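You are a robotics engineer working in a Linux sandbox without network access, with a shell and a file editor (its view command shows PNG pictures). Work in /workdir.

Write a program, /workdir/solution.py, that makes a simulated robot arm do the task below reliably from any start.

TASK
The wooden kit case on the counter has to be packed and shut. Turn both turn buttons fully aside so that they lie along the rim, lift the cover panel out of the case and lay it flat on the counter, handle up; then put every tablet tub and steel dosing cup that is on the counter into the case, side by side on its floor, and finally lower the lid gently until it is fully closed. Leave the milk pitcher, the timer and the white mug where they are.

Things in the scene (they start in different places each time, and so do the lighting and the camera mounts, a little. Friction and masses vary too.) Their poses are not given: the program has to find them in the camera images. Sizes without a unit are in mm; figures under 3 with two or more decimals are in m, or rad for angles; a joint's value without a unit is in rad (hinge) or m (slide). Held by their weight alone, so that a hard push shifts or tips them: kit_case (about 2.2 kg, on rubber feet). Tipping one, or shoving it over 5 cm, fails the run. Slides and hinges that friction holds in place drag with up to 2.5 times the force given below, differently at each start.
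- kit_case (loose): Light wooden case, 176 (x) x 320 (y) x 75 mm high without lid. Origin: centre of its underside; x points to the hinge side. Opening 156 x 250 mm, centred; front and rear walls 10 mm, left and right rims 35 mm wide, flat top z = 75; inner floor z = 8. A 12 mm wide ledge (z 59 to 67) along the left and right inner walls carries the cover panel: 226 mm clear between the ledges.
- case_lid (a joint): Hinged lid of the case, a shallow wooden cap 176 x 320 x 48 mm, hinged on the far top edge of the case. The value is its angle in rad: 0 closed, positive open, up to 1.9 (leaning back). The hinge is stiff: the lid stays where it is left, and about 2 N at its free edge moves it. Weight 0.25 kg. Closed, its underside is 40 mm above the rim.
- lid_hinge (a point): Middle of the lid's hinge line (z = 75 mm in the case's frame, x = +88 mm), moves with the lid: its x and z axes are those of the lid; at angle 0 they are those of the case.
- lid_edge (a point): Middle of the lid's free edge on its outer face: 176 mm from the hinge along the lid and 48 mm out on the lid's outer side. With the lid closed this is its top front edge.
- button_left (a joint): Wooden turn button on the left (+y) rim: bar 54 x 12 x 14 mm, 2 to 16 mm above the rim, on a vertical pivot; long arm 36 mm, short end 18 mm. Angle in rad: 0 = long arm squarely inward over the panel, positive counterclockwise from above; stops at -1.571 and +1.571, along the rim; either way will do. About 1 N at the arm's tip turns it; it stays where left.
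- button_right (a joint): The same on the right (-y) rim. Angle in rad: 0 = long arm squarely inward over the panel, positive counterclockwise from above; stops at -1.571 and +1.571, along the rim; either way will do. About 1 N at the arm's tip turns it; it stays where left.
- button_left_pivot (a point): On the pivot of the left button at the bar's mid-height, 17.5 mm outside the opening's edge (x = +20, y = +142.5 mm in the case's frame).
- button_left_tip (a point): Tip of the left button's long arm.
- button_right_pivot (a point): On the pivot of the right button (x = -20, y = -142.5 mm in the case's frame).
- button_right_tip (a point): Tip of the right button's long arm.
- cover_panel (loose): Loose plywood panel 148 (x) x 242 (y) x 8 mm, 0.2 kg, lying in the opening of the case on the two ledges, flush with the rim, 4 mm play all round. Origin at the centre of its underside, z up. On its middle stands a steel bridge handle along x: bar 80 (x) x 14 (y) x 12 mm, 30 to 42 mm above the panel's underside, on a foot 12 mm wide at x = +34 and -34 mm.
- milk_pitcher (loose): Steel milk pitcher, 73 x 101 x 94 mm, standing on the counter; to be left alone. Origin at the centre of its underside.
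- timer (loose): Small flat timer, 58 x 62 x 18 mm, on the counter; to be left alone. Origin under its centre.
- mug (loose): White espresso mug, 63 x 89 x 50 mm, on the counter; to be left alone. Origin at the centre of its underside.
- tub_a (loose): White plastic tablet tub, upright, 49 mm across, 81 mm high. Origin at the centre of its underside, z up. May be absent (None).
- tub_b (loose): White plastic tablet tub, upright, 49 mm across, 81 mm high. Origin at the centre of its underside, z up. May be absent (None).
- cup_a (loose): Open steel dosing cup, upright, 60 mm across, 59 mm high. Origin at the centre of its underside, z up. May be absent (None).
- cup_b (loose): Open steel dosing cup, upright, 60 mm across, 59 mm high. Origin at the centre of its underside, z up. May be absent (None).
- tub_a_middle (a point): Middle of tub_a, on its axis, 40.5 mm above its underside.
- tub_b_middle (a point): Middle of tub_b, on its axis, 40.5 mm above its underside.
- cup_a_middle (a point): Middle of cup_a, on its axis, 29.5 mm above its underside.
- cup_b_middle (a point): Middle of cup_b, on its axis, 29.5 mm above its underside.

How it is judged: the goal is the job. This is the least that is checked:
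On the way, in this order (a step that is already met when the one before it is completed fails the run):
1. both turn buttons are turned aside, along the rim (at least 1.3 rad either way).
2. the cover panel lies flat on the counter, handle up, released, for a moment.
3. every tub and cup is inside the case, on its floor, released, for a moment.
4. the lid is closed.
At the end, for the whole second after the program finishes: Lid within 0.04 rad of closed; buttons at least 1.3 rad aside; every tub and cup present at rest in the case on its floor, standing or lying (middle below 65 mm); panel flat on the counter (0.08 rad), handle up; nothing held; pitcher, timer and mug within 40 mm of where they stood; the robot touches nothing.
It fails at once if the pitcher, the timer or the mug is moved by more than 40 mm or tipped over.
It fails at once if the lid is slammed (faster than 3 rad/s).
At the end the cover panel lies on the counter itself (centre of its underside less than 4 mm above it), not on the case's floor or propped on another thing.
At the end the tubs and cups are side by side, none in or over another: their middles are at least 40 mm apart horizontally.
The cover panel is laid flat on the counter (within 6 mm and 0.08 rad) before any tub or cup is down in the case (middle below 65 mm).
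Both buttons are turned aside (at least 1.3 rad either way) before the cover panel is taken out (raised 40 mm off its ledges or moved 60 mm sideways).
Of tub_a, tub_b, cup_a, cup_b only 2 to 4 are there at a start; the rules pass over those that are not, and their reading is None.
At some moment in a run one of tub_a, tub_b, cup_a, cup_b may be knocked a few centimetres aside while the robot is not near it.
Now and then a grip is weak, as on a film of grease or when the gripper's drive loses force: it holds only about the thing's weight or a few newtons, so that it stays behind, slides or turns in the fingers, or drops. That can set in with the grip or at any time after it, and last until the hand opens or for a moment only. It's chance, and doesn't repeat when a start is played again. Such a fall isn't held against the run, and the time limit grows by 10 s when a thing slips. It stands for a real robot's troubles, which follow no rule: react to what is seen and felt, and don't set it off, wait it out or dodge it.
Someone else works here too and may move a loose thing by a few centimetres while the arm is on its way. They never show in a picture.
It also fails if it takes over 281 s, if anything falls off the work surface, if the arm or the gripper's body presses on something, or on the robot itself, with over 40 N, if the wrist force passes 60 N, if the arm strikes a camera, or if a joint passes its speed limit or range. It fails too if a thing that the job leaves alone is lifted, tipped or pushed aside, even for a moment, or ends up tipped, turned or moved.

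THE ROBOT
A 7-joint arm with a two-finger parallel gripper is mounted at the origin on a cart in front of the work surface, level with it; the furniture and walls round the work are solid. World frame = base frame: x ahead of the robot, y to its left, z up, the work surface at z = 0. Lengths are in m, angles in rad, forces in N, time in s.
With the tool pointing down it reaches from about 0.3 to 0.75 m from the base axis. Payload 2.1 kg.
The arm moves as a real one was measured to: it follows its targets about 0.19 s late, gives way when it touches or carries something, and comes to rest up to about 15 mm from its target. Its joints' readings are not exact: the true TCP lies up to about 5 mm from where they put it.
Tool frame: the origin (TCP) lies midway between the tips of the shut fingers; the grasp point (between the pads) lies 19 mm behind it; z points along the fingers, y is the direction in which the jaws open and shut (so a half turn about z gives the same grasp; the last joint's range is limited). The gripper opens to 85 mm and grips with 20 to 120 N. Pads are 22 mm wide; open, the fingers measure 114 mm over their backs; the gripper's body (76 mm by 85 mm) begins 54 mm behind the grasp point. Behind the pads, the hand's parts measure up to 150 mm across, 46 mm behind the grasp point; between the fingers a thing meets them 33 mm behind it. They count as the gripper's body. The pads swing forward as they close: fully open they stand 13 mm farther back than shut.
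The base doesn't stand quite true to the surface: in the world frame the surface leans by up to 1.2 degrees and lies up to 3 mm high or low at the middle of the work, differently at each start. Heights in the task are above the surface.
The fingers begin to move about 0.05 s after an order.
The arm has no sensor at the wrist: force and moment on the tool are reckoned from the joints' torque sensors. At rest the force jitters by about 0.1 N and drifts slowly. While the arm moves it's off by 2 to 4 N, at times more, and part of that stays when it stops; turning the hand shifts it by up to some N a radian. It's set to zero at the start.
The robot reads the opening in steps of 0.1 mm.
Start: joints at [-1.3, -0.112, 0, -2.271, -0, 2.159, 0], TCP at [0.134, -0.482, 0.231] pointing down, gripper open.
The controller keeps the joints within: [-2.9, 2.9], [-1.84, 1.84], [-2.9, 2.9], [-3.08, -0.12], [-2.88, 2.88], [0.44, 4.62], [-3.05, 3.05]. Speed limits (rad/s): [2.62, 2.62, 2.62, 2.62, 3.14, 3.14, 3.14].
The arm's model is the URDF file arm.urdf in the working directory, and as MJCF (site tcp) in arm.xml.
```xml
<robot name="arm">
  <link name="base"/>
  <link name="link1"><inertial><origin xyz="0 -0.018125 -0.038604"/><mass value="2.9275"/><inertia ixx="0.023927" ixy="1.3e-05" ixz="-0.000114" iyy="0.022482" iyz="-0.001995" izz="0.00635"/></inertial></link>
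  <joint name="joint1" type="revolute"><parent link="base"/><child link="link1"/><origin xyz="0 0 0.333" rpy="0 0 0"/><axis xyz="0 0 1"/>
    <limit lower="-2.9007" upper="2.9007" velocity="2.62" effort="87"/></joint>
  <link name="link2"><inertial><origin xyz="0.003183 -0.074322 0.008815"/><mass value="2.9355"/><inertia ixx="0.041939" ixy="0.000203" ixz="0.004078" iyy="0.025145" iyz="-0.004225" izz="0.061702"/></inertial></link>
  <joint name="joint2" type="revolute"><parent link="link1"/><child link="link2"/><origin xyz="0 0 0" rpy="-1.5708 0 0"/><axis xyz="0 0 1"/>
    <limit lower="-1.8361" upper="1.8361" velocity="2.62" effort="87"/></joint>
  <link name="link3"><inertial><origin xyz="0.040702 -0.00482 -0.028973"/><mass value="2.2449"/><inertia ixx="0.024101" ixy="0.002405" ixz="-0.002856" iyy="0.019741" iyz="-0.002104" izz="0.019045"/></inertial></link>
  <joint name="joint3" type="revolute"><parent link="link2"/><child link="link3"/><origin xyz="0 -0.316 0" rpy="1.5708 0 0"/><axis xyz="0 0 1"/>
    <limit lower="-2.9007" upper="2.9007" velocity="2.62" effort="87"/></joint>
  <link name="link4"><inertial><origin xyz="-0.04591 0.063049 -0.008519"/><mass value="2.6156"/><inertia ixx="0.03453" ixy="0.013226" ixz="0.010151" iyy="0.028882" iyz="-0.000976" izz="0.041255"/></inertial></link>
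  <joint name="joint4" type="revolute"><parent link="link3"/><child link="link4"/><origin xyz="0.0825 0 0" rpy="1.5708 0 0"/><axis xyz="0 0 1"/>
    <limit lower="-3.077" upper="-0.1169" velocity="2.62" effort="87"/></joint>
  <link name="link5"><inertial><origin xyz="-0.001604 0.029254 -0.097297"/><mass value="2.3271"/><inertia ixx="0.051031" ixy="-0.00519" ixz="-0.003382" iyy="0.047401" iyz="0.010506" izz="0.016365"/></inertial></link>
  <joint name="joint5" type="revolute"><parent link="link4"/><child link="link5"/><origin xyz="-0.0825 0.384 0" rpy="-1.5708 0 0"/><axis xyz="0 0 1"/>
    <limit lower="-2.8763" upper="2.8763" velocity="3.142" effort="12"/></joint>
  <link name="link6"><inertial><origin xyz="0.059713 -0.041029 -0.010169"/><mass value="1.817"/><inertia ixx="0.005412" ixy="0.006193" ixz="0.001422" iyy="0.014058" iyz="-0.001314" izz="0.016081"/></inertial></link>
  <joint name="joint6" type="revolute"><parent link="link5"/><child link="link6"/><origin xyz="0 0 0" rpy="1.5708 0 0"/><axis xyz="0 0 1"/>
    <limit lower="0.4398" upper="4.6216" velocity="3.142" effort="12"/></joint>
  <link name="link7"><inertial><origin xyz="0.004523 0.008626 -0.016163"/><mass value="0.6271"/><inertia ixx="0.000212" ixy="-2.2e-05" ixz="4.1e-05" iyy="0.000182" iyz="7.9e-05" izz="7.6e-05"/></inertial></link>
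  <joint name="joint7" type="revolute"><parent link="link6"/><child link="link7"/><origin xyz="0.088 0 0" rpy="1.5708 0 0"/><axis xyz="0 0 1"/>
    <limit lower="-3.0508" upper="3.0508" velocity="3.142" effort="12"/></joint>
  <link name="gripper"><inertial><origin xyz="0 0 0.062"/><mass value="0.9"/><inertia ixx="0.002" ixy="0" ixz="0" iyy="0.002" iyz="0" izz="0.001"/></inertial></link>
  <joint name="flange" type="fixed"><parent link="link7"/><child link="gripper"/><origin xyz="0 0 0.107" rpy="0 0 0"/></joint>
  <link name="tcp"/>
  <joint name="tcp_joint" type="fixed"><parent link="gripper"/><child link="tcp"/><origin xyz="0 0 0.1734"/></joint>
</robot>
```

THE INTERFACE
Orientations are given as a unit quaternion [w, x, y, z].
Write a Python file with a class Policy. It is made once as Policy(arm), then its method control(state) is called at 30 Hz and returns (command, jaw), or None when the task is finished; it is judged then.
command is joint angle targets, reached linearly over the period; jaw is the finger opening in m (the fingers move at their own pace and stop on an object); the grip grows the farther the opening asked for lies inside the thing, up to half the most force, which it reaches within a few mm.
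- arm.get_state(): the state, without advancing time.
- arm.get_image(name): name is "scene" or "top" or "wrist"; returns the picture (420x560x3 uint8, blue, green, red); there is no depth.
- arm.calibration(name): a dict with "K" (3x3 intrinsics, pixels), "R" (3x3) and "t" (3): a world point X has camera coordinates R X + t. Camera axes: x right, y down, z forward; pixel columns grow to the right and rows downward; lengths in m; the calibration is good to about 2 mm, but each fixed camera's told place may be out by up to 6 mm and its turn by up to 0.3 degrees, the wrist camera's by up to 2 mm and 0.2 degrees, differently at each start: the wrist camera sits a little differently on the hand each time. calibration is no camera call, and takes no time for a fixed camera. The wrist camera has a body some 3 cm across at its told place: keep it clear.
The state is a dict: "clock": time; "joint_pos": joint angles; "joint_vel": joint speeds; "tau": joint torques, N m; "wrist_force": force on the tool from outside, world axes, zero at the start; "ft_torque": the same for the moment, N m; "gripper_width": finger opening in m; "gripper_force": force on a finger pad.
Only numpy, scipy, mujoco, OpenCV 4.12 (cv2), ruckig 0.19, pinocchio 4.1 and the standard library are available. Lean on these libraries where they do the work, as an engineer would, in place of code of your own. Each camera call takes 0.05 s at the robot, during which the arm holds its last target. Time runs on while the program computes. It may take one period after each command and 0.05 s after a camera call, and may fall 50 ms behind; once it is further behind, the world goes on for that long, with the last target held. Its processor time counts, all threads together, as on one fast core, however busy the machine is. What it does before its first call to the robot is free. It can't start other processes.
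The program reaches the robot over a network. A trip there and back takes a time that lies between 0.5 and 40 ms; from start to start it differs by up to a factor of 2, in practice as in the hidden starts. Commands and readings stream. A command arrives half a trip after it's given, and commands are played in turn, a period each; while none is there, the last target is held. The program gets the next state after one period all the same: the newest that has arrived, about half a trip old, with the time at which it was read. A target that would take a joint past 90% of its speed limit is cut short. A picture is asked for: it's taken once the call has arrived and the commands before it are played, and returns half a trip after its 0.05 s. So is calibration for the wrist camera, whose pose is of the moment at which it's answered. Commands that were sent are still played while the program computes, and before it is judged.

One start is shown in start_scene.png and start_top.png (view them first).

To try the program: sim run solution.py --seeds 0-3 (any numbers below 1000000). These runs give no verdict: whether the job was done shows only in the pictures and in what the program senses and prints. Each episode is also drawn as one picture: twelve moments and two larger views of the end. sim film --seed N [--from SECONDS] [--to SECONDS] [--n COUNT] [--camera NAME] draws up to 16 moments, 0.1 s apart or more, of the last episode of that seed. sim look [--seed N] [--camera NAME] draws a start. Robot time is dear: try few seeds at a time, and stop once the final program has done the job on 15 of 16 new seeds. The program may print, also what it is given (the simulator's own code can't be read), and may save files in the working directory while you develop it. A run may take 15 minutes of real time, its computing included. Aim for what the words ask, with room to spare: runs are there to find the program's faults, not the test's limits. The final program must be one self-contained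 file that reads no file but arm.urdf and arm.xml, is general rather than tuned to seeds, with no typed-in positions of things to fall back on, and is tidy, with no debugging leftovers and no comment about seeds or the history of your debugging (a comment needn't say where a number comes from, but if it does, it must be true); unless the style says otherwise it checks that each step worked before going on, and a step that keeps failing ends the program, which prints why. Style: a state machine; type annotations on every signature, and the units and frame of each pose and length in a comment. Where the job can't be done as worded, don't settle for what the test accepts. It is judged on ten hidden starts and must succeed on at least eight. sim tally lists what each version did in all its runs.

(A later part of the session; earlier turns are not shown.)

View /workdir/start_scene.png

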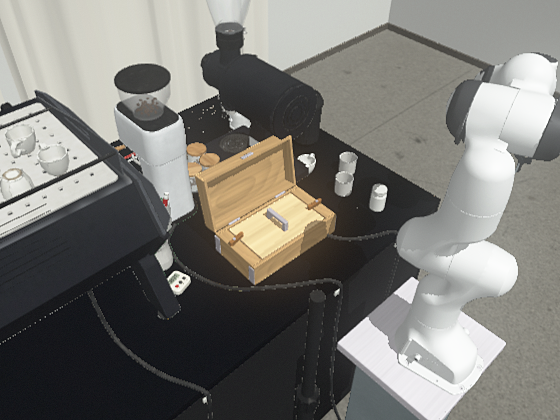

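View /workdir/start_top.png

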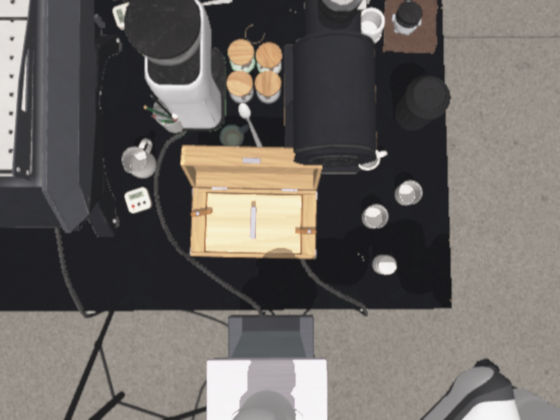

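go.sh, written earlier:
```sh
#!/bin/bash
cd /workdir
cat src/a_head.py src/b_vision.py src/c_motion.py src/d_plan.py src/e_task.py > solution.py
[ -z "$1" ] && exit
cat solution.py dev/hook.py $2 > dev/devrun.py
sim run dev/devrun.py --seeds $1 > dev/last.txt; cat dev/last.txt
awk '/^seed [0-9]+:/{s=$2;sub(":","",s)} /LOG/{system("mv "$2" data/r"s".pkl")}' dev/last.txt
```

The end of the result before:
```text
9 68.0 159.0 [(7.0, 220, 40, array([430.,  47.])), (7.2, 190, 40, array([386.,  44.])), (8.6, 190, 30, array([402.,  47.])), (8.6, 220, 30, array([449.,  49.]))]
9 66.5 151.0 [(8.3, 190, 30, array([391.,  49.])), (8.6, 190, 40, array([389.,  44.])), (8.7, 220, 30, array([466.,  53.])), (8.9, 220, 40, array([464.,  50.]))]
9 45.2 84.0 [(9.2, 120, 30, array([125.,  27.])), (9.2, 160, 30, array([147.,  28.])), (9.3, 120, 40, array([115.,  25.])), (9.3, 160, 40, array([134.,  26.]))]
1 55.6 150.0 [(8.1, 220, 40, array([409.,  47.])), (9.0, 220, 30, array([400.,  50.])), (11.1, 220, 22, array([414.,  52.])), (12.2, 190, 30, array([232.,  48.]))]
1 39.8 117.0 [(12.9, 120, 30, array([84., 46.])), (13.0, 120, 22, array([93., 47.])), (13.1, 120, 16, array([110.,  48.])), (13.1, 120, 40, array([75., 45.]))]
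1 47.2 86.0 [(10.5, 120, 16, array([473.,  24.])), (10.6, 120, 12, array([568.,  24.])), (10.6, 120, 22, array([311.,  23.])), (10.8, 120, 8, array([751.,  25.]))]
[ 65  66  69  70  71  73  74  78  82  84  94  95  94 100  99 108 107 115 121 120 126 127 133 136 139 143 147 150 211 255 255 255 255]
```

```bash
cd /workdir; PYTHONPATH=dev python3 - <<'E'
from ed import ed
ed('b_vision.py',
(("    glare = 0.0","    fall = "),'''    glare = sample(view.glare, points)[:, None] if finish is Finish.PALE else 0.0
    clarity = ramp(inside - outside, 15, 55) * ramp(outside - glare, 150, 90) * view.shows(lines[:, 6:])
'''),
('''    @cached_property
    def maps''','''    @cached_property
    def glare(self) -> Array:
        """The halo (grey levels) that the lens spreads round highlights. Its strength is read
        off the darkest pixels near them."""
        red = self.colour[..., 2]
        halo = cv2.GaussianBlur(ramp(red, 220, 255), (0, 0), 35)
        near = halo > 0.04
        strength = np.percentile((red[near] - 30) / halo[near], 5) if near.any() else 0.0
        return halo * np.float32(np.clip(strength, 0, 450))

    @cached_property
    def maps'''))
ed('d_plan.py',('''def resting_pose''','''def plan_drag(item: Item, obstacles: Sequence[Column]) -> Array:
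    """The world shift (m) of a lying item after which it can be gripped best."""
    shifts = [0.04 * np.array([np.cos(a), np.sin(a), 0.0]) for a in np.arange(12) * np.pi / 6]

    def room(shift: Array) -> float:
        moved = replace(item, pose=item.pose + np.r_[shift, 0, 0, 0])
        return min(plan_grasp(moved, obstacles).gap, float(clearance(moved.corners, 0.0, obstacles)))

    return max(shifts, key=room)


def resting_pose'''))
ed('e_task.py',
(("    def look_down_from","    def look_at_case"),'''    def look_down_from(self, x: float, y: float, lean: float = 0.0) -> Steps[View]:
        """The wrist picture from high over a world x, y (m), at a lean (rad), but neither behind
        the case's middle nor far to either side, where tall machines stand."""
        pose = np.array([min(x, self.case.pose[0]), self.inboard(y), OVER_CASE[2], 0, -lean, 0])
        return (yield from self.look_from(pose))

    def inboard(self, y: float) -> float:
        """A world y (m) for the raised hand, limited to the free space on either side of the case."""
        return self.case.pose[1] + np.clip(y - self.case.pose[1], -0.42, 0.25)

'''),
("self.case.pose[0] - 0.04, np.mean(ys))","self.case.pose[0] - 0.03, np.mean(ys), LEAN)"),
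('''                for pixel, _, radius in self.patches(view):
''','''                unseen += [item for item in suspects if side * (item.pose[1] - self.case.pose[1]) > 0
                           and not view.shows(view.project(item.corners)).all()]
                for pixel, _, radius in self.patches(view):
'''),
("        items = []       # the fixed","        items, unseen = [], []       # the fixed"),
("real = items + [item","real = items + unseen + [item"),
(('''        return sorted(items, key=lambda item: (item.score < 0.65''','    def is_mug'),'''        columns = [item_column(item) for item in items]

        def cramped(index: int) -> bool:
            obstacles = case_columns(self.case) + columns[:index] + columns[index + 1:]
            return plan_grasp(items[index], obstacles).gap < 0.003

        ranks = [(item.score < 0.6, cramped(index), item.kind is TUB, item.pose[0]) for index, item in enumerate(items)]
        return [items[index] for index in sorted(range(len(items)), key=ranks.__getitem__)]

'''),
("sure ones first, cups before tubs, near before far.","sure ones first, then those with room\n        for the fingers, cups before tubs, near before far."),
("loose = [item for item in loose if item.score > 0.65]","loose = [item for item in loose if item.score > 0.6]"),
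(("    def pick_item","        hover = max("),'''    def pick_item(self) -> Steps[State]:
        """Look at the chosen item from close by, plan a grasp among its neighbours, and grip it."""
        robot, case, expected = self.robot, self.case, self.item
        obstacles = case_columns(case) + self.others
        outlook = raised(compose(plan_grasp(expected, obstacles).pose, np.array([-0.03, 0, 0, 0, 0, 0])),
                         case.pose[2] + 0.2)
        outlook[1] = self.inboard(outlook[1])
        view = yield from self.look_from(outlook)
        seen = [identify([view], pixel, self.ground(point)) for pixel, point, _ in self.patches(view)
                if not self.left_alone(point)]
        if case.surrounds(expected.pose):
            item = fit_item(expected, [0.003, 0.003, 0.003, 0.05, 0.05, 0], [view], 0.008)
        else:
            near = [one for one in seen if np.linalg.norm(one.pose[:2] - expected.pose[:2]) < 0.1
                    and one.score > LIKELY and not self.is_mug(view, one)]
            if not near:
                if len(self.stowed) >= self.wanted:
                    self.others.append(Column(expected.pose[:2], 0.0, (0, 0), 0.04, 0.1))
                raise Setback("no tub or cup is where one was seen", State.INSPECT_CASE)
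            item = min(near, key=lambda one: np.linalg.norm(one.pose[:2] - expected.pose[:2]))
        obstacles += [item_column(one) for one in seen
                      if np.linalg.norm(one.pose[:3] - item.pose[:3]) > 0.035 and one.score > 0.4]

        grasp = plan_grasp(item, obstacles)
        if grasp.gap < -0.002 and not item.upright:
            yield from self.drag(item, plan_drag(item, obstacles), grasp.pose)
            raise Setback(f"the lying {item.kind.name} had to be drawn clear first", State.INSPECT_CASE)
'''),
('''        if close.score < LIKELY or np.linalg.norm(close.pose[:2] - item.pose[:2]) > 0.012:''','''        if close.score < 0.7 * min(item.score, 0.7) or np.linalg.norm(close.pose[:2] - item.pose[:2]) > 0.012:'''),
('''    def stow_item''','''    def drag(self, item: Item, shift: Array, approach: Array) -> Steps[None]:
        """Draw a lying item by a world shift (m) with the shut fingertips on top of it, the hand
        turned as in the pose `approach`."""
        top = np.r_[item.pose[:2], item.corners[:, 2].max(), 0.0, 0.0, approach[5]]
        yield from self.travel(raised(top, self.case.pose[2] + 0.14), jaw=0.0)
        yield from self.go([raised(top, top[2] + 0.012)], SLOW)
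        yield from self.touch_down(raised(top, top[2] - 0.012), 3.0)
        start = raised(self.robot.target, self.robot.target[2] - 0.004)
        yield from self.robot.press([start, start + np.r_[shift, 0, 0, 0]], TOUCH, 8.0, -shift / np.linalg.norm(shift))

    def stow_item'''))
E
dev/go.sh; OMP_NUM_THREADS=1 python3 dev/replay.py 1 9 | grep -v '^ [0-9.]* $'| cut -c1-150; OMP_NUM_THREADS=1 python3 dev/t_survey.py | cut -c1-230
```

```text
seed 1
 39.8 cup 0.53 -0.31 1.00 | tub-L 0.57 -0.52 0.37 | tub 0.47 -0.40 1.00 | cup-L 0.70 -0.28 0.41
 41.1 tub 0.47 -0.40 1.00 | cup 0.53 -0.31 1.00 | cup 0.70 -0.29 0.51
 52.8 cup 0.44 0.11 1.00
 55.6 tub 0.47 -0.40 1.00
 58.0 cup 0.44 0.11 1.00
 60.5 tub 0.47 -0.40 1.00
 62.9 cup 0.44 0.11 1.00
 65.5 tub 0.47 -0.40 1.00
 67.9 cup 0.44 0.11 1.00
 70.4 tub-L 0.68 -0.25 0.02 | tub 0.47 -0.40 1.00
 72.9 cup 0.44 0.11 1.00
 75.4 cup-L 0.69 -0.24 0.04 | tub 0.47 -0.40 1.00
 77.8 cup 0.44 0.11 1.00
 80.5 cup-L 0.69 -0.24 0.04 | tub 0.47 -0.40 1.00
seed 9
 45.2 tub-L 0.57 0.34 0.53 | tub-L 0.26 0.35 0.41 | tub-L 0.26 0.41 0.28
 46.3 tub-L 0.26 0.31 0.35 | tub-L 0.26 -0.03 0.43 | cup-L 0.25 0.36 0.55 | tub-L 0.26 0.28 0.46
 48.0 cup 0.47 -0.27 0.53
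 50.4 tub 0.39 -0.32 1.00 | cup 0.47 -0.26 1.00 | tub-L 0.51 -0.51 0.49 | tub 0.60 -0.37 1.00 | tub-L 0.70 -0.30 0.43
 51.7 tub 0.39 -0.32 1.00 | cup 0.47 -0.26 0.98 | tub 0.60 -0.37 0.29
 63.6 cup 0.48 0.04 1.00
 66.5 tub-L 0.38 -0.51 0.38 | tub-L 0.25 -0.43 0.38 | tub-L 0.60 -0.38 0.77 | tub 0.39 -0.32 1.00
 68.0 tub 0.39 -0.32 1.00
 69.5 tub-L 0.38 -0.51 0.37 | tub-L 0.59 -0.38 0.77 | tub 0.39 -0.32 1.00
 71.0 tub 0.39 -0.32 1.00
 72.5 tub-L 0.38 -0.51 0.37 | tub-L 0.59 -0.38 0.79 | tub 0.39 -0.32 1.00
 74.0 tub 0.39 -0.32 1.00
 75.5 tub-L 0.38 -0.51 0.37 | tub-L 0.59 -0.38 0.79 | tub 0.39 -0.32 1.00
 77.0 tub 0.39 -0.32 1.00
 78.5 tub-L 0.38 -0.51 0.36 | tub-L 0.59 -0.38 0.79 | tub 0.39 -0.32 1.00
 80.0 tub 0.39 -0.32 1.00
 81.5 tub-L 0.38 -0.51 0.37 | tub-L 0.59 -0.38 0.77 | tub 0.39 -0.32 1.00
 83.0 tub 0.39 -0.32 1.00
0 0.86 [0.66 0.3 ] cup 0.46 | [ 0.51 -0.32] cup 0.92 | [ 0.59 -0.37] cup 0.90 | [0.58 0.34] cupL 0.48 | [ 0.38 -0.29] tub 0.94 | [ 0.45 -0.38] tub 0.90
1 0.90 [0.68 0.33] cupL 0.50 | [ 0.53 -0.3 ] cup 0.88 | [0.57 0.34] cupL 0.73 | [ 0.47 -0.39] tub 0.88
2 0.94 [0.69 0.33] tubL 0.35 | [ 0.51 -0.3 ] cup 0.94 | [ 0.39 -0.3 ] cup 0.94 | [0.58 0.35] cupL 0.51 | [ 0.47 -0.38] tub 0.79 | [ 0.6  -0.38] tub 0.79
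3 0.90 [0.65 0.32] cupL 0.53 | [ 0.4  -0.31] cup 0.82 | [0.58 0.33] cupL 0.59 | [ 0.51 -0.32] tub 1.00 | [ 0.47 -0.41] tub 0.83
4 0.84 [0.68 0.34] tubL 0.42 | [0.58 0.34] cupL 0.58 | [ 0.45 -0.38] cup 0.84 | [ 0.57 -0.37] tub 1.00 | [ 0.4 -0.3] tub 1.00
5 0.88 [0.65 0.32] cupL 0.58 | [ 0.39 -0.3 ] cup 0.88 | [ 0.47 -0.4 ] cup 0.74 | [0.58 0.35] cupL 0.62 | [ 0.5 -0.3] tub 1.00 | [ 0.57 -0.37] tub 0.91 | [ 0.26 -0.06] tubL 0.21
6 0.88 [0.66 0.31] cup 0.61 | [ 0.59 -0.37] cup 0.69 | [0.58 0.35] cupL 0.53 | [ 0.52 -0.3 ] tub 0.93 | [ 0.42 -0.32] tub 1.00 | [ 0.7 -0.3] cupL 0.35
7 0.86 [0.65 0.3 ] tub 0.54 | [ 0.53 -0.31] cup 0.80 | [0.57 0.34] cupL 0.53 | [ 0.57 -0.39] tub 0.75
8 0.92 [0.66 0.31] cupL 0.51 | [ 0.4  -0.32] cup 0.80 | [0.58 0.34] cupL 0.64 | [ 0.58 -0.39] tub 0.94 | [ 0.46 -0.41] tub 0.85
9 0.87 [0.68 0.32] cup 0.46 | [ 0.53 -0.31] cup 0.82 | [0.58 0.34] cupL 0.71 | [ 0.39 -0.31] tub 1.00 | [ 0.61 -0.36] tub 0.91 | [0.27 0.13] tub 0.22
10 0.85 [0.65 0.33] tub 0.50 | [0.57 0.34] cupL 0.74 | [ 0.47 -0.4 ] tub 0.79 | [ 0.4 -0.3] tub 0.94
11 0.95 [0.64 0.3 ] tub 0.45 | [ 0.46 -0.39] cup 0.92 | [ 0.39 -0.3 ] cup 0.88 | [0.56 0.34] tub 0.48 | [ 0.51 -0.29] tub 1.00 | [ 0.68 -0.31] cupL 0.44
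```

```bash
cd /workdir; PYTHONPATH=dev python3 - <<'E'
from ed import ed
ed('e_task.py',
("        self.item: Item | None","        self.loose: list[Item] = []             # on the counter, as the fixed cameras last saw them\n        self.item: Item | None"),
(("    def inspect_case","    def make_room"),'''    def inspect_case(self) -> Steps[State]:
        """See what is properly in the case, and choose the next thing to pick."""
        view = yield from self.look_at_case()
        self.loose = self.loose_items()
        floor = self.ground(self.case.pose)
        pixels = [pixel for pixel, point, _ in self.patches(view) if self.case.surrounds(point)]
        inside = [identify([view], pixel, floor) for pixel in pixels]
        if any(item.score < SURE for item in inside):
            views = [view, (yield from self.look_at_case(0.07))]
            for index, pixel in enumerate(pixels):
                if inside[index].score < SURE:
                    resting, propped = identify(views, pixel, floor), identify_propped(views, pixel, floor)
                    inside[index] = propped if propped.score > resting.score + 0.1 else resting
        self.stowed, misplaced = self.sort_contents(inside)
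        if misplaced:
            self.item = misplaced[0]
            return State.PICK_ITEM
        if len(self.stowed) >= self.wanted:
            self.loose = [item for item in self.loose if item.score > 0.6]
            if not self.loose:
                self.report(f"{len(self.stowed)} items are in the case, none on the counter")
                return State.CLOSE_LID
        if not self.loose:       # the arm may be hiding it
            yield from self.look_from(compose(self.case.pose, BESIDE_CASE))
            self.loose = self.loose_items()
        if not self.loose:
            raise Setback(f"only {len(self.stowed)} of {self.wanted} items are seen")
        self.item = self.make_room(self.loose[0])
        return State.PICK_ITEM

'''),
('''        obstacles += [item_column(one) for one in seen
                      if np.linalg.norm(one.pose[:3] - item.pose[:3]) > 0.035 and one.score > 0.4]
''','''        seen = [one for one in seen if one.score > 0.4]
        seen += [one for one in self.loose if not view.shows(view.project(one.corners)).all()]
        obstacles += [item_column(one) for one in seen if np.linalg.norm(one.pose[:3] - item.pose[:3]) > 0.035]
'''))
E
sed -i "s/    if _I\['at'\] and _I\['at'\]<t<_I\['at'\]+.35: return r\[0\],_I\['w'\]+.003/    if _I['at'] and _I['at']<t<_I['at']+_I['dur']: return r[0],_I['w']+.002/; s/        if _I\['at'\]: print('       inject at %.1f'%_I\['at'\])/        _I['dur']=_rng.choice([.1,.135,.35,.35])\n        if _I['at']: print('       inject at %.1f for %.2f'%(_I['at'],_I['dur']))/; s/PANEL_T=(1.0,2.9);ITEM_DROPS=2;ITEM_T=(1.0,5.0)/PANEL_T=(2.0,3.2);ITEM_DROPS=3;ITEM_T=(0.7,4.8)/" dev/inject.py; dev/go.sh 12-15 dev/inject.py
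```

```text
seed 12: ran (124.25 s, 7.73 s of it while the program computed)
  peaks (forces smoothed over 0.04 s; joint_speed as a share of its limit): {'wrist_N': 11.88, 'joint_speed': 0.61}; upsets: ['tub_b knocked at 15.7 s']
  printed:
       4.8 s  found the case and tub, tub, cup, cup
      25.2 s  buttons at 1.56 and 1.57 rad
           inject at 30.9 for 0.35
      31.4 s  LAY_PANEL: the panel slipped out of the fingers
      34.1 s  CHECK_PANEL: the panel is not flat on the counter
      47.5 s  the panel lies flat on the counter
           inject at 60.1 for 0.35
      60.9 s  STOW_ITEM: the cup slipped out of the fingers
           inject at 72.8 for 0.35
      73.3 s  STOW_ITEM: the cup slipped out of the fingers
           inject at 93.8 for 0.10
      90.2 s  set a tub down in the case
     107.2 s  set a tub down in the case
     109.5 s  4 items are in the case, none on the counter
     122.5 s  done: 4 items packed, lid closed
    LOG /workdir/data/run_4285036215.pkl
seed 13: ran (150.83 s, 11.62 s of it while the program computed)
  peaks (forces smoothed over 0.04 s; joint_speed as a share of its limit): {'wrist_N': 17.09, 'joint_speed': 0.53}; upsets: ['tub_a was moved 32 mm at 38.8 s', 'tub_a knocked at 50.0 s']
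  printed:
       4.8 s  found the case and tub, cup, tub
      24.9 s  buttons at 1.58 and 1.57 rad
           inject at 31.2 for 0.35
      31.7 s  LAY_PANEL: the panel slipped out of the fingers
      34.5 s  the panel lies flat on the counter
      51.5 s  set a cup down in the case
           inject at 64.1 for 0.10
      64.4 s  STOW_ITEM: the cup slipped out of the fingers
      78.5 s  STOW_ITEM: something is in the cup's way
           inject at 85.5 for 0.35
      83.7 s  set a cup down in the case
           inject at 96.4 for 0.14
      96.7 s  STOW_ITEM: the cup slipped out of the fingers
     110.9 s  STOW_ITEM: something is in the cup's way
     116.1 s  set a cup down in the case
     130.1 s  STOW_ITEM: something is in the cup's way
     135.2 s  set a cup down in the case
     149.4 s  STOW_ITEM: something is in the cup's way
     149.4 s  giving up: STOW_ITEM failed 6 times
    LOG /workdir/data/run_4401388786.pkl
seed 14: ran (125.28 s, 8.38 s of it while the program computed)
  peaks (forces smoothed over 0.04 s; joint_speed as a share of its limit): {'wrist_N': 9.33, 'joint_speed': 0.51}; upsets: ['cup_b knocked at 49.1 s']
  printed:
       4.8 s  found the case and tub, tub, cup
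      23.6 s  buttons at 1.57 and 1.57 rad
           inject at 29.8 for 0.35
      30.3 s  LAY_PANEL: the panel slipped out of the fingers
      33.1 s  the panel lies flat on the counter
           inject at 46.4 for 0.10
      47.7 s  set a cup down in the case
           inject at 57.1 for 0.35
      57.6 s  STOW_ITEM: the cup slipped out of the fingers
           inject at 70.4 for 0.10
      75.0 s  set a cup down in the case
      91.9 s  set a tub down in the case
     108.6 s  set a tub down in the case
     110.9 s  4 items are in the case, none on the counter
     123.6 s  done: 4 items packed, lid closed
    LOG /workdir/data/run_4309602551.pkl
seed 15: ran (96.48 s, 3.27 s of it while the program computed)
  peaks (forces smoothed over 0.04 s; joint_speed as a share of its limit): {'wrist_N': 8.21, 'joint_speed': 0.44}; upsets: ['tub_b knocked at 35.3 s']
  printed:
       7.1 s  found the case and tub, tub
      26.6 s  buttons at 1.56 and 1.57 rad
           inject at 33.0 for 0.35
      30.9 s  LAY_PANEL: the panel slipped out of the fingers
      33.6 s  CHECK_PANEL: the panel is not flat on the counter
      46.8 s  the panel lies flat on the counter
           inject at 66.4 for 0.35
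      62.4 s  set a tub down in the case
           inject at 75.0 for 0.10
           inject at 81.1 for 0.14
      80.2 s  set a tub down in the case
      82.5 s  2 items are in the case, none on the counter
      94.8 s  done: 2 items packed, lid closed
    LOG /workdir/data/run_4230267177.pkl
seed 12 drawn, picture: /workdir/pics/film_41_12.png
seed 13 drawn, picture: /workdir/pics/film_41_13.png
seed 14 drawn, picture: /workdir/pics/film_41_14.png
seed 15 drawn, picture: /workdir/pics/film_41_15.png
4 run
```

```bash
cd /workdir; python3 dev/tk.py 15 29.8 31.2 2; for s in 14 15; do python3 dev/lib.py $s 0 5.5 | grep 'ident\|mug'; cp pics/w.png pics/w$s.png; done; python3 dev/lib.py 13 50 112| grep -v 'v2t\|   held\|handle_s\|mugt'
```

View /workdir/pics/w.png

View /workdir/pics/w14.png

```text
29.84 tgt [ 0.9  2.8 86.1] at [ 1.   2.  86.1] F [-2.1 -0.8  2.1] jaw 5.0 40.3 0.0
29.91 tgt [ 0.9  2.8 86.1] at [ 1.   2.  86.1] F [-2.1 -0.8  1.8] jaw 5.0 30.5 0.0
29.98 tgt [ 0.9  2.8 86.1] at [ 1.   2.  86.1] F [-1.9  0.2  1.7] jaw 5.0 20.5 0.1
30.04 tgt [ 0.9  2.8 86.1] at [ 1.1  2.6 86.4] F [-3.  -0.1  1.5] jaw 5.0 12.8 60.1
30.11 tgt [ 0.9  2.8 86.1] at [ 1.   2.9 86.3] F [-3.1 -0.5  0.3] jaw 5.0 12.8 60.1
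30.18 tgt [ 0.9  2.8 86.2] at [ 1.   2.9 86.3] F [-3.  -0.5  1.1] jaw 5.0 12.8 60.2
30.24 tgt [ 0.9  2.8 86.7] at [ 1.   2.9 86.3] F [-2.9 -0.4  1. ] jaw 5.0 12.8 60.2
30.31 tgt [ 0.9  2.9 88.3] at [ 1.   2.9 86.3] F [-2.7 -0.3  0.5] jaw 5.0 13.8 12.0
30.38 tgt [ 0.9  2.9 91.3] at [ 1.   2.9 86.4] F [-2.7 -0.7  1.4] jaw 5.0 14.0 4.2
30.44 tgt [ 0.9  3.  95.7] at [ 1.2  3.  87. ] F [-3.2 -0.5 -0. ] jaw 5.0 14.0 3.9
30.51 tgt [  0.9   3.1 100.9] at [ 1.3  3.  88.9] F [-2.9 -1.  -0.7] jaw 5.0 14.0 3.8
30.57 tgt [  0.9   3.2 106.2] at [ 1.1  3.1 92.2] F [-2.  -0.5  0.6] jaw 5.0 14.0 3.5
30.64 tgt [  0.9   3.3 111.6] at [ 0.9  3.2 96.6] F [-3.3 -1.2  0.6] jaw 5.0 14.0 3.2
30.71 tgt [  1.    3.3 116.9] at [  0.8   3.4 101.7] F [-1.7  0.6  1.2] jaw 5.0 14.0 2.3
30.77 tgt [  1.    3.4 122.1] at [  0.8   3.6 107.3] F [-3.1 -0.4 -0.4] jaw 5.0 13.9 3.1
30.84 tgt [  1.    3.5 126.6] at [  0.9   3.8 113.1] F [-2.6 -0.6  1.5] jaw 5.0 8.8 0.0
30.91 tgt [  1.    3.5 126.6] at [  1.    4.  118.9] F [-2.7 -0.2  2.3] jaw 5.0 5.1 0.0
30.98 tgt [  1.    3.5 126.6] at [  1.1   4.2 124. ] F [-2.9  0.   1.9] jaw 5.0 5.0 0.0
31.04 tgt [  1.    3.5 126.6] at [  1.2   4.3 125.6] F [-3.1  0.2  0.5] jaw 5.0 5.0 0.0
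31.11 tgt [  1.    3.5 126.6] at [  1.1   4.3 126.1] F [-3.1  1.3  1.3] jaw 5.0 5.0 0.0
31.18 tgt [  1.    3.5 126.6] at [  1.    4.3 126.4] F [-3.   1.3  0.9] jaw 85.0 5.0 0.0
0.0 identify v2t tub [0.6731 0.343  0.0406 0.     0.     0.    ] 0.40
0.0 identify v2t tub [0.5701 0.3534 0.0405 0.     0.     0.    ] 0.45
0.0 identify v2t cup [ 0.3875 -0.2926  0.0295  0.      0.      0.    ] 0.88
0.0 identify v2t cup [ 0.4614 -0.4001  0.0295  0.      0.      0.    ] 0.80
0.0 identify v2t tub [ 0.5093 -0.2956  0.0405  0.      0.      0.    ] 0.90
0.0 identify v2t tub [ 0.5834 -0.3648  0.0405  0.      0.      0.    ] 0.90
0.0 identify v2t tub [ 0.7198 -0.3156  0.0405  0.      0.      0.    ] 0.23
2.6 identify v1w cup [ 0.458  -0.4079  0.03    0.      0.      0.    ] 0.94
   mugtest False [ 0.458  -0.4079] 0.94 vs 0.93
2.6 identify v1w tub [ 0.5066 -0.3044  0.0406  0.      0.      0.    ] 1.00
   mugtest False [ 0.5066 -0.3044] 1.00 vs 0.27
2.6 identify v1w tub [ 0.5808 -0.3742  0.0407  0.      0.      0.    ] 1.00
   mugtest False [ 0.5808 -0.3742] 1.00 vs 0.36
2.6 identify v1w cup [ 0.7327 -0.2936  0.0296  0.      0.      0.    ] 0.37
2.6 identify v1w cup [ 0.4553 -0.532   0.0295  0.      0.      0.    ] 0.11
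0.0 identify v2t cup [0.6716 0.3053 0.0294 0.     0.     0.    ] 0.53
0.0 identify v2t cup [0.5697 0.3398 0.0295 0.     0.     0.    ] 0.64
0.0 identify v2t tub [ 0.4064 -0.2952  0.0403  0.      0.      0.    ] 1.00
0.0 identify v2t tub [ 0.5949 -0.3635  0.0403  0.      0.      0.    ] 1.00
2.5 identify v1w tub [ 0.4067 -0.305   0.0392  0.      0.      0.    ] 0.89
   mugtest False [ 0.4067 -0.305 ] 0.89 vs 0.27
2.5 identify v1w tub [ 0.593  -0.3739  0.0384  0.      0.      0.    ] 1.00
   mugtest False [ 0.593  -0.3739] 1.00 vs 0.33
2.5 identify v1w tub [ 0.6918 -0.2895  0.0405  0.      0.      0.    ] 0.15
5.3 identify v1w cup [0.7261 0.2922 0.0296 0.     0.     0.    ] 0.23
5.3 identify v1w tub [0.5696 0.3286 0.0405 0.     0.     0.    ] 0.33
51.2 touch above goal 4.1  local [-0.0307  0.0482  0.0266] dF [0.8738 1.3624 2.2524]
51.5 report >>>>>> set a cup down in the case
53.9 fit_case [ 0.5171  0.0347  0.0007  0.0046  0.0062 -0.0806] 1.847 1.00
53.9 plan_grasp (array([ 0.5217, -0.3115,  0.0206,  0.    , -0.2   ,  0.0295]), 0.08399999999999999, 0.0153)
53.9 plan_grasp (array([ 0.4565, -0.359 ,  0.0428,  0.    , -0.2   , -0.1346]), 0.07300000000000001, 0.0164)
53.9 plan_grasp (array([ 0.592 , -0.3698,  0.0419,  0.    , -0.2   , -0.2798]), 0.07300000000000001, 0.0399)
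53.9 identify v1w cup [0.4879 0.0862 0.0394 0.     0.     0.    ] 1.00
53.9 plan_grasp (array([ 0.5216, -0.3124,  0.0206,  0.    , -0.2   , -0.2705]), 0.08399999999999999, 0.1083)
53.9 plan_slot (array([-0.032, -0.048,  0.008]), 0.0, np.float64(0.010208827506471143))
53.9 plan_grasp (array([ 0.5216, -0.3124,  0.0206,  0.    , -0.2   , -0.2705]), 0.08399999999999999, 0.0976)
56.5 identify v1w tub [ 0.4495 -0.3588  0.042   0.      0.      0.    ] 1.00
56.5 identify v1w tub [ 0.5284 -0.5142  0.0224  0.      1.5708  0.0243] 0.34
56.5 identify v1w tub [ 0.5846 -0.3705  0.0391  0.      0.      0.    ] 1.00
56.5 identify v1w cup [ 0.5147 -0.31    0.0298  0.      0.      0.    ] 1.00
56.5 plan_grasp (array([ 0.5179, -0.3099,  0.0219,  0.    , -0.2   ,  0.029 ]), 0.08399999999999999, 0.0144)
60.4 plan_slot (array([-0.032, -0.048,  0.008]), 0.0, np.float64(0.009605195107825894))
61.7 held_pose [ 0.0017  0.0008 -0.0014  0.     -0.0057  0.    ]
64.4 held_pose [0. 0. 0. 0. 0. 0.]
64.4 fit_case [ 0.5186  0.0386  0.0007  0.0046  0.0062 -0.0775] 1.847 1.00
64.4 identify v1w cup [0.4856 0.1006 0.0392 0.     1.5708 0.7701] 0.28
64.4 plan_slot (array([-0.032, -0.048,  0.008]), 0.0, np.float64(0.009536780431891993))
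64.4 report >>>>>> STOW_ITEM: the cup slipped out of the fingers
66.3 fit_case [ 0.5172  0.0347  0.0007  0.0046  0.0062 -0.0807] 1.847 1.00
66.3 plan_grasp (array([ 0.4564, -0.3597,  0.0428,  0.    , -0.2   , -0.3346]), 0.07300000000000001, 0.0942)
66.3 plan_grasp (array([ 0.5921, -0.3699,  0.0419,  0.    , -0.2   , -0.2798]), 0.07300000000000001, 0.0645)
66.3 identify v1w cup [0.5005 0.0854 0.0386 0.     0.     0.    ] 0.43
68.0 fit_case [ 0.5176  0.0353  0.0007  0.0046  0.0062 -0.081 ] 1.847 0.92
68.0 identify v2w cup [0.5013 0.0835 0.0394 0.     0.     0.    ] 0.34
68.0 identify_propped cup [ 0.4857  0.0905  0.0864 -0.4094  0.9011  2.0944] 0.95
68.0 plan_grasp (array([ 0.4884,  0.0889,  0.0711,  0.    , -0.2   , -0.5416]), 0.08399999999999999, 0.0092)
70.0 identify v1w tub [ 0.5077  0.0834  0.0337  0.      1.5708 -0.0874] 0.26
70.0 plan_grasp (array([ 0.4901,  0.09  ,  0.0743,  0.    , -0.2   , -0.5315]), 0.08399999999999999, 0.0123)
73.6 plan_slot (array([-0.028,  0.048,  0.008]), 0.0, np.float64(0.008593015395433869))
74.6 held_pose [-0.0007  0.0007  0.0025  0.      0.0255  0.    ]
76.0 held_pose [-0.0001  0.      0.      0.      0.0023  0.    ]
76.0 fit_case [ 0.5184  0.0391  0.0007  0.0046  0.0062 -0.073 ] 1.847 0.98
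76.0 identify v1w cup [0.496  0.0917 0.0379 0.     0.     0.    ] 0.93
76.0 plan_slot (array([-0.028,  0.048,  0.008]), 0.0, np.float64(0.008444341074085347))
78.5 report >>>>>> STOW_ITEM: something is in the cup's way
78.8 plan_slot (array([-0.028,  0.048,  0.008]), 0.0, np.float64(0.008444341074085347))
79.8 held_pose [-0.0001 -0.      0.0001  0.      0.0003  0.    ]
80.9 held_pose [ 0.0001  0.     -0.0001  0.      0.      0.    ]
80.9 fit_case [ 0.5184  0.0391  0.0007  0.0046  0.0062 -0.0731] 1.847 0.96
80.9 identify v1w cup [0.511  0.0937 0.0378 0.     0.     0.    ] 0.95
80.9 plan_slot (array([-0.028,  0.048,  0.008]), 0.0, np.float64(0.008442206845301413))
83.7 report >>>>>> set a cup down in the case
86.6 fit_case [ 0.5177  0.0347  0.0007  0.0046  0.0062 -0.0807] 1.847 1.00
86.6 plan_grasp (array([ 0.4564, -0.3597,  0.0428,  0.    , -0.2   , -0.3346]), 0.07300000000000001, 0.0942)
86.6 plan_grasp (array([ 0.5921, -0.3699,  0.0419,  0.    , -0.2   , -0.2798]), 0.07300000000000001, 0.0645)
86.6 identify v1w cup [0.4986 0.0952 0.0396 0.     1.5708 1.404 ] 0.33
88.2 fit_case [ 0.5175  0.0353  0.0007  0.0046  0.0062 -0.0806] 1.847 0.94
88.2 identify v2w cup [0.4978 0.09   0.0389 0.     1.5708 1.4646] 0.32
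88.2 identify_propped cup [0.5035 0.0886 0.0865 0.0886 1.1542 3.1416] 0.95
88.2 plan_grasp (array([ 0.5067,  0.0883,  0.0712,  0.    , -0.2   , -0.0968]), 0.08399999999999999, 0.0104)
90.3 identify v1w cup [0.5106 0.0901 0.0386 0.     0.     0.    ] 0.28
90.3 identify v1w cup [0.6632 0.312  0.0313 0.     0.     0.    ] 0.21
90.3 plan_grasp (array([ 0.508 ,  0.0905,  0.0721,  0.    , -0.2   , -0.0856]), 0.08399999999999999, 0.0098)
93.9 plan_slot (array([-0.032, -0.048,  0.008]), 0.0, np.float64(0.008120557974567351))
94.9 held_pose [-0.0013  0.0008  0.0003  0.      0.0283  0.    ]
96.0 held_pose [-0.0003 -0.      0.0004  0.      0.0183  0.    ]
96.0 fit_case [ 0.5187  0.039   0.0007  0.0046  0.0062 -0.0759] 1.847 1.00
96.0 identify v1w cup [0.5119 0.092  0.0378 0.     0.     0.    ] 0.81
96.0 plan_slot (array([-0.032,  0.048,  0.008]), 0.0, np.float64(0.008234530313854776))
96.6 report >>>>>> STOW_ITEM: the cup slipped out of the fingers
98.7 fit_case [ 0.5176  0.0347  0.0007  0.0046  0.0062 -0.0806] 1.847 1.00
98.7 plan_grasp (array([ 0.4564, -0.3597,  0.0428,  0.    , -0.2   , -0.3346]), 0.07300000000000001, 0.0942)
98.7 plan_grasp (array([ 0.5921, -0.3699,  0.0419,  0.    , -0.2   , -0.2798]), 0.07300000000000001, 0.0645)
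98.7 identify v1w cup [0.5151 0.0829 0.0385 0.     0.     0.    ] 0.47
100.4 fit_case [ 0.5175  0.0353  0.0007  0.0046  0.0062 -0.081 ] 1.847 0.95
100.4 identify v2w cup [0.5149 0.081  0.0392 0.     0.     0.    ] 0.33
100.4 identify_propped cup [ 0.498   0.0865  0.0864 -0.4981  0.8306  2.0944] 0.95
100.4 plan_grasp (array([ 0.5009,  0.0852,  0.0711,  0.    , -0.2   , -0.4123]), 0.08399999999999999, 0.0131)
102.5 identify v1w cup [0.5076 0.0833 0.0388 0.     0.     0.    ] 0.25
102.5 plan_grasp (array([ 0.502 ,  0.0869,  0.0742,  0.    , -0.2   , -0.4051]), 0.08399999999999999, 0.0141)
106.0 plan_slot (array([-0.028,  0.048,  0.008]), 0.0, np.float64(0.008634946735264624))
107.1 held_pose [-0.0005  0.0009  0.0019  0.      0.0147  0.    ]
108.4 held_pose [-0.0001 -0.     -0.0001  0.      0.0036  0.    ]
108.4 fit_case [ 0.5184  0.0391  0.0007  0.0046  0.0062 -0.0729] 1.847 0.98
108.4 identify v1w cup [0.5084 0.0888 0.0379 0.     0.     0.    ] 0.97
108.4 plan_slot (array([-0.028,  0.048,  0.008]), 0.0, np.float64(0.008827927797452947))
110.9 report >>>>>> STOW_ITEM: something is in the cup's way
111.2 plan_slot (array([-0.028,  0.048,  0.008]), 0.0, np.float64(0.008827927797452947))
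```

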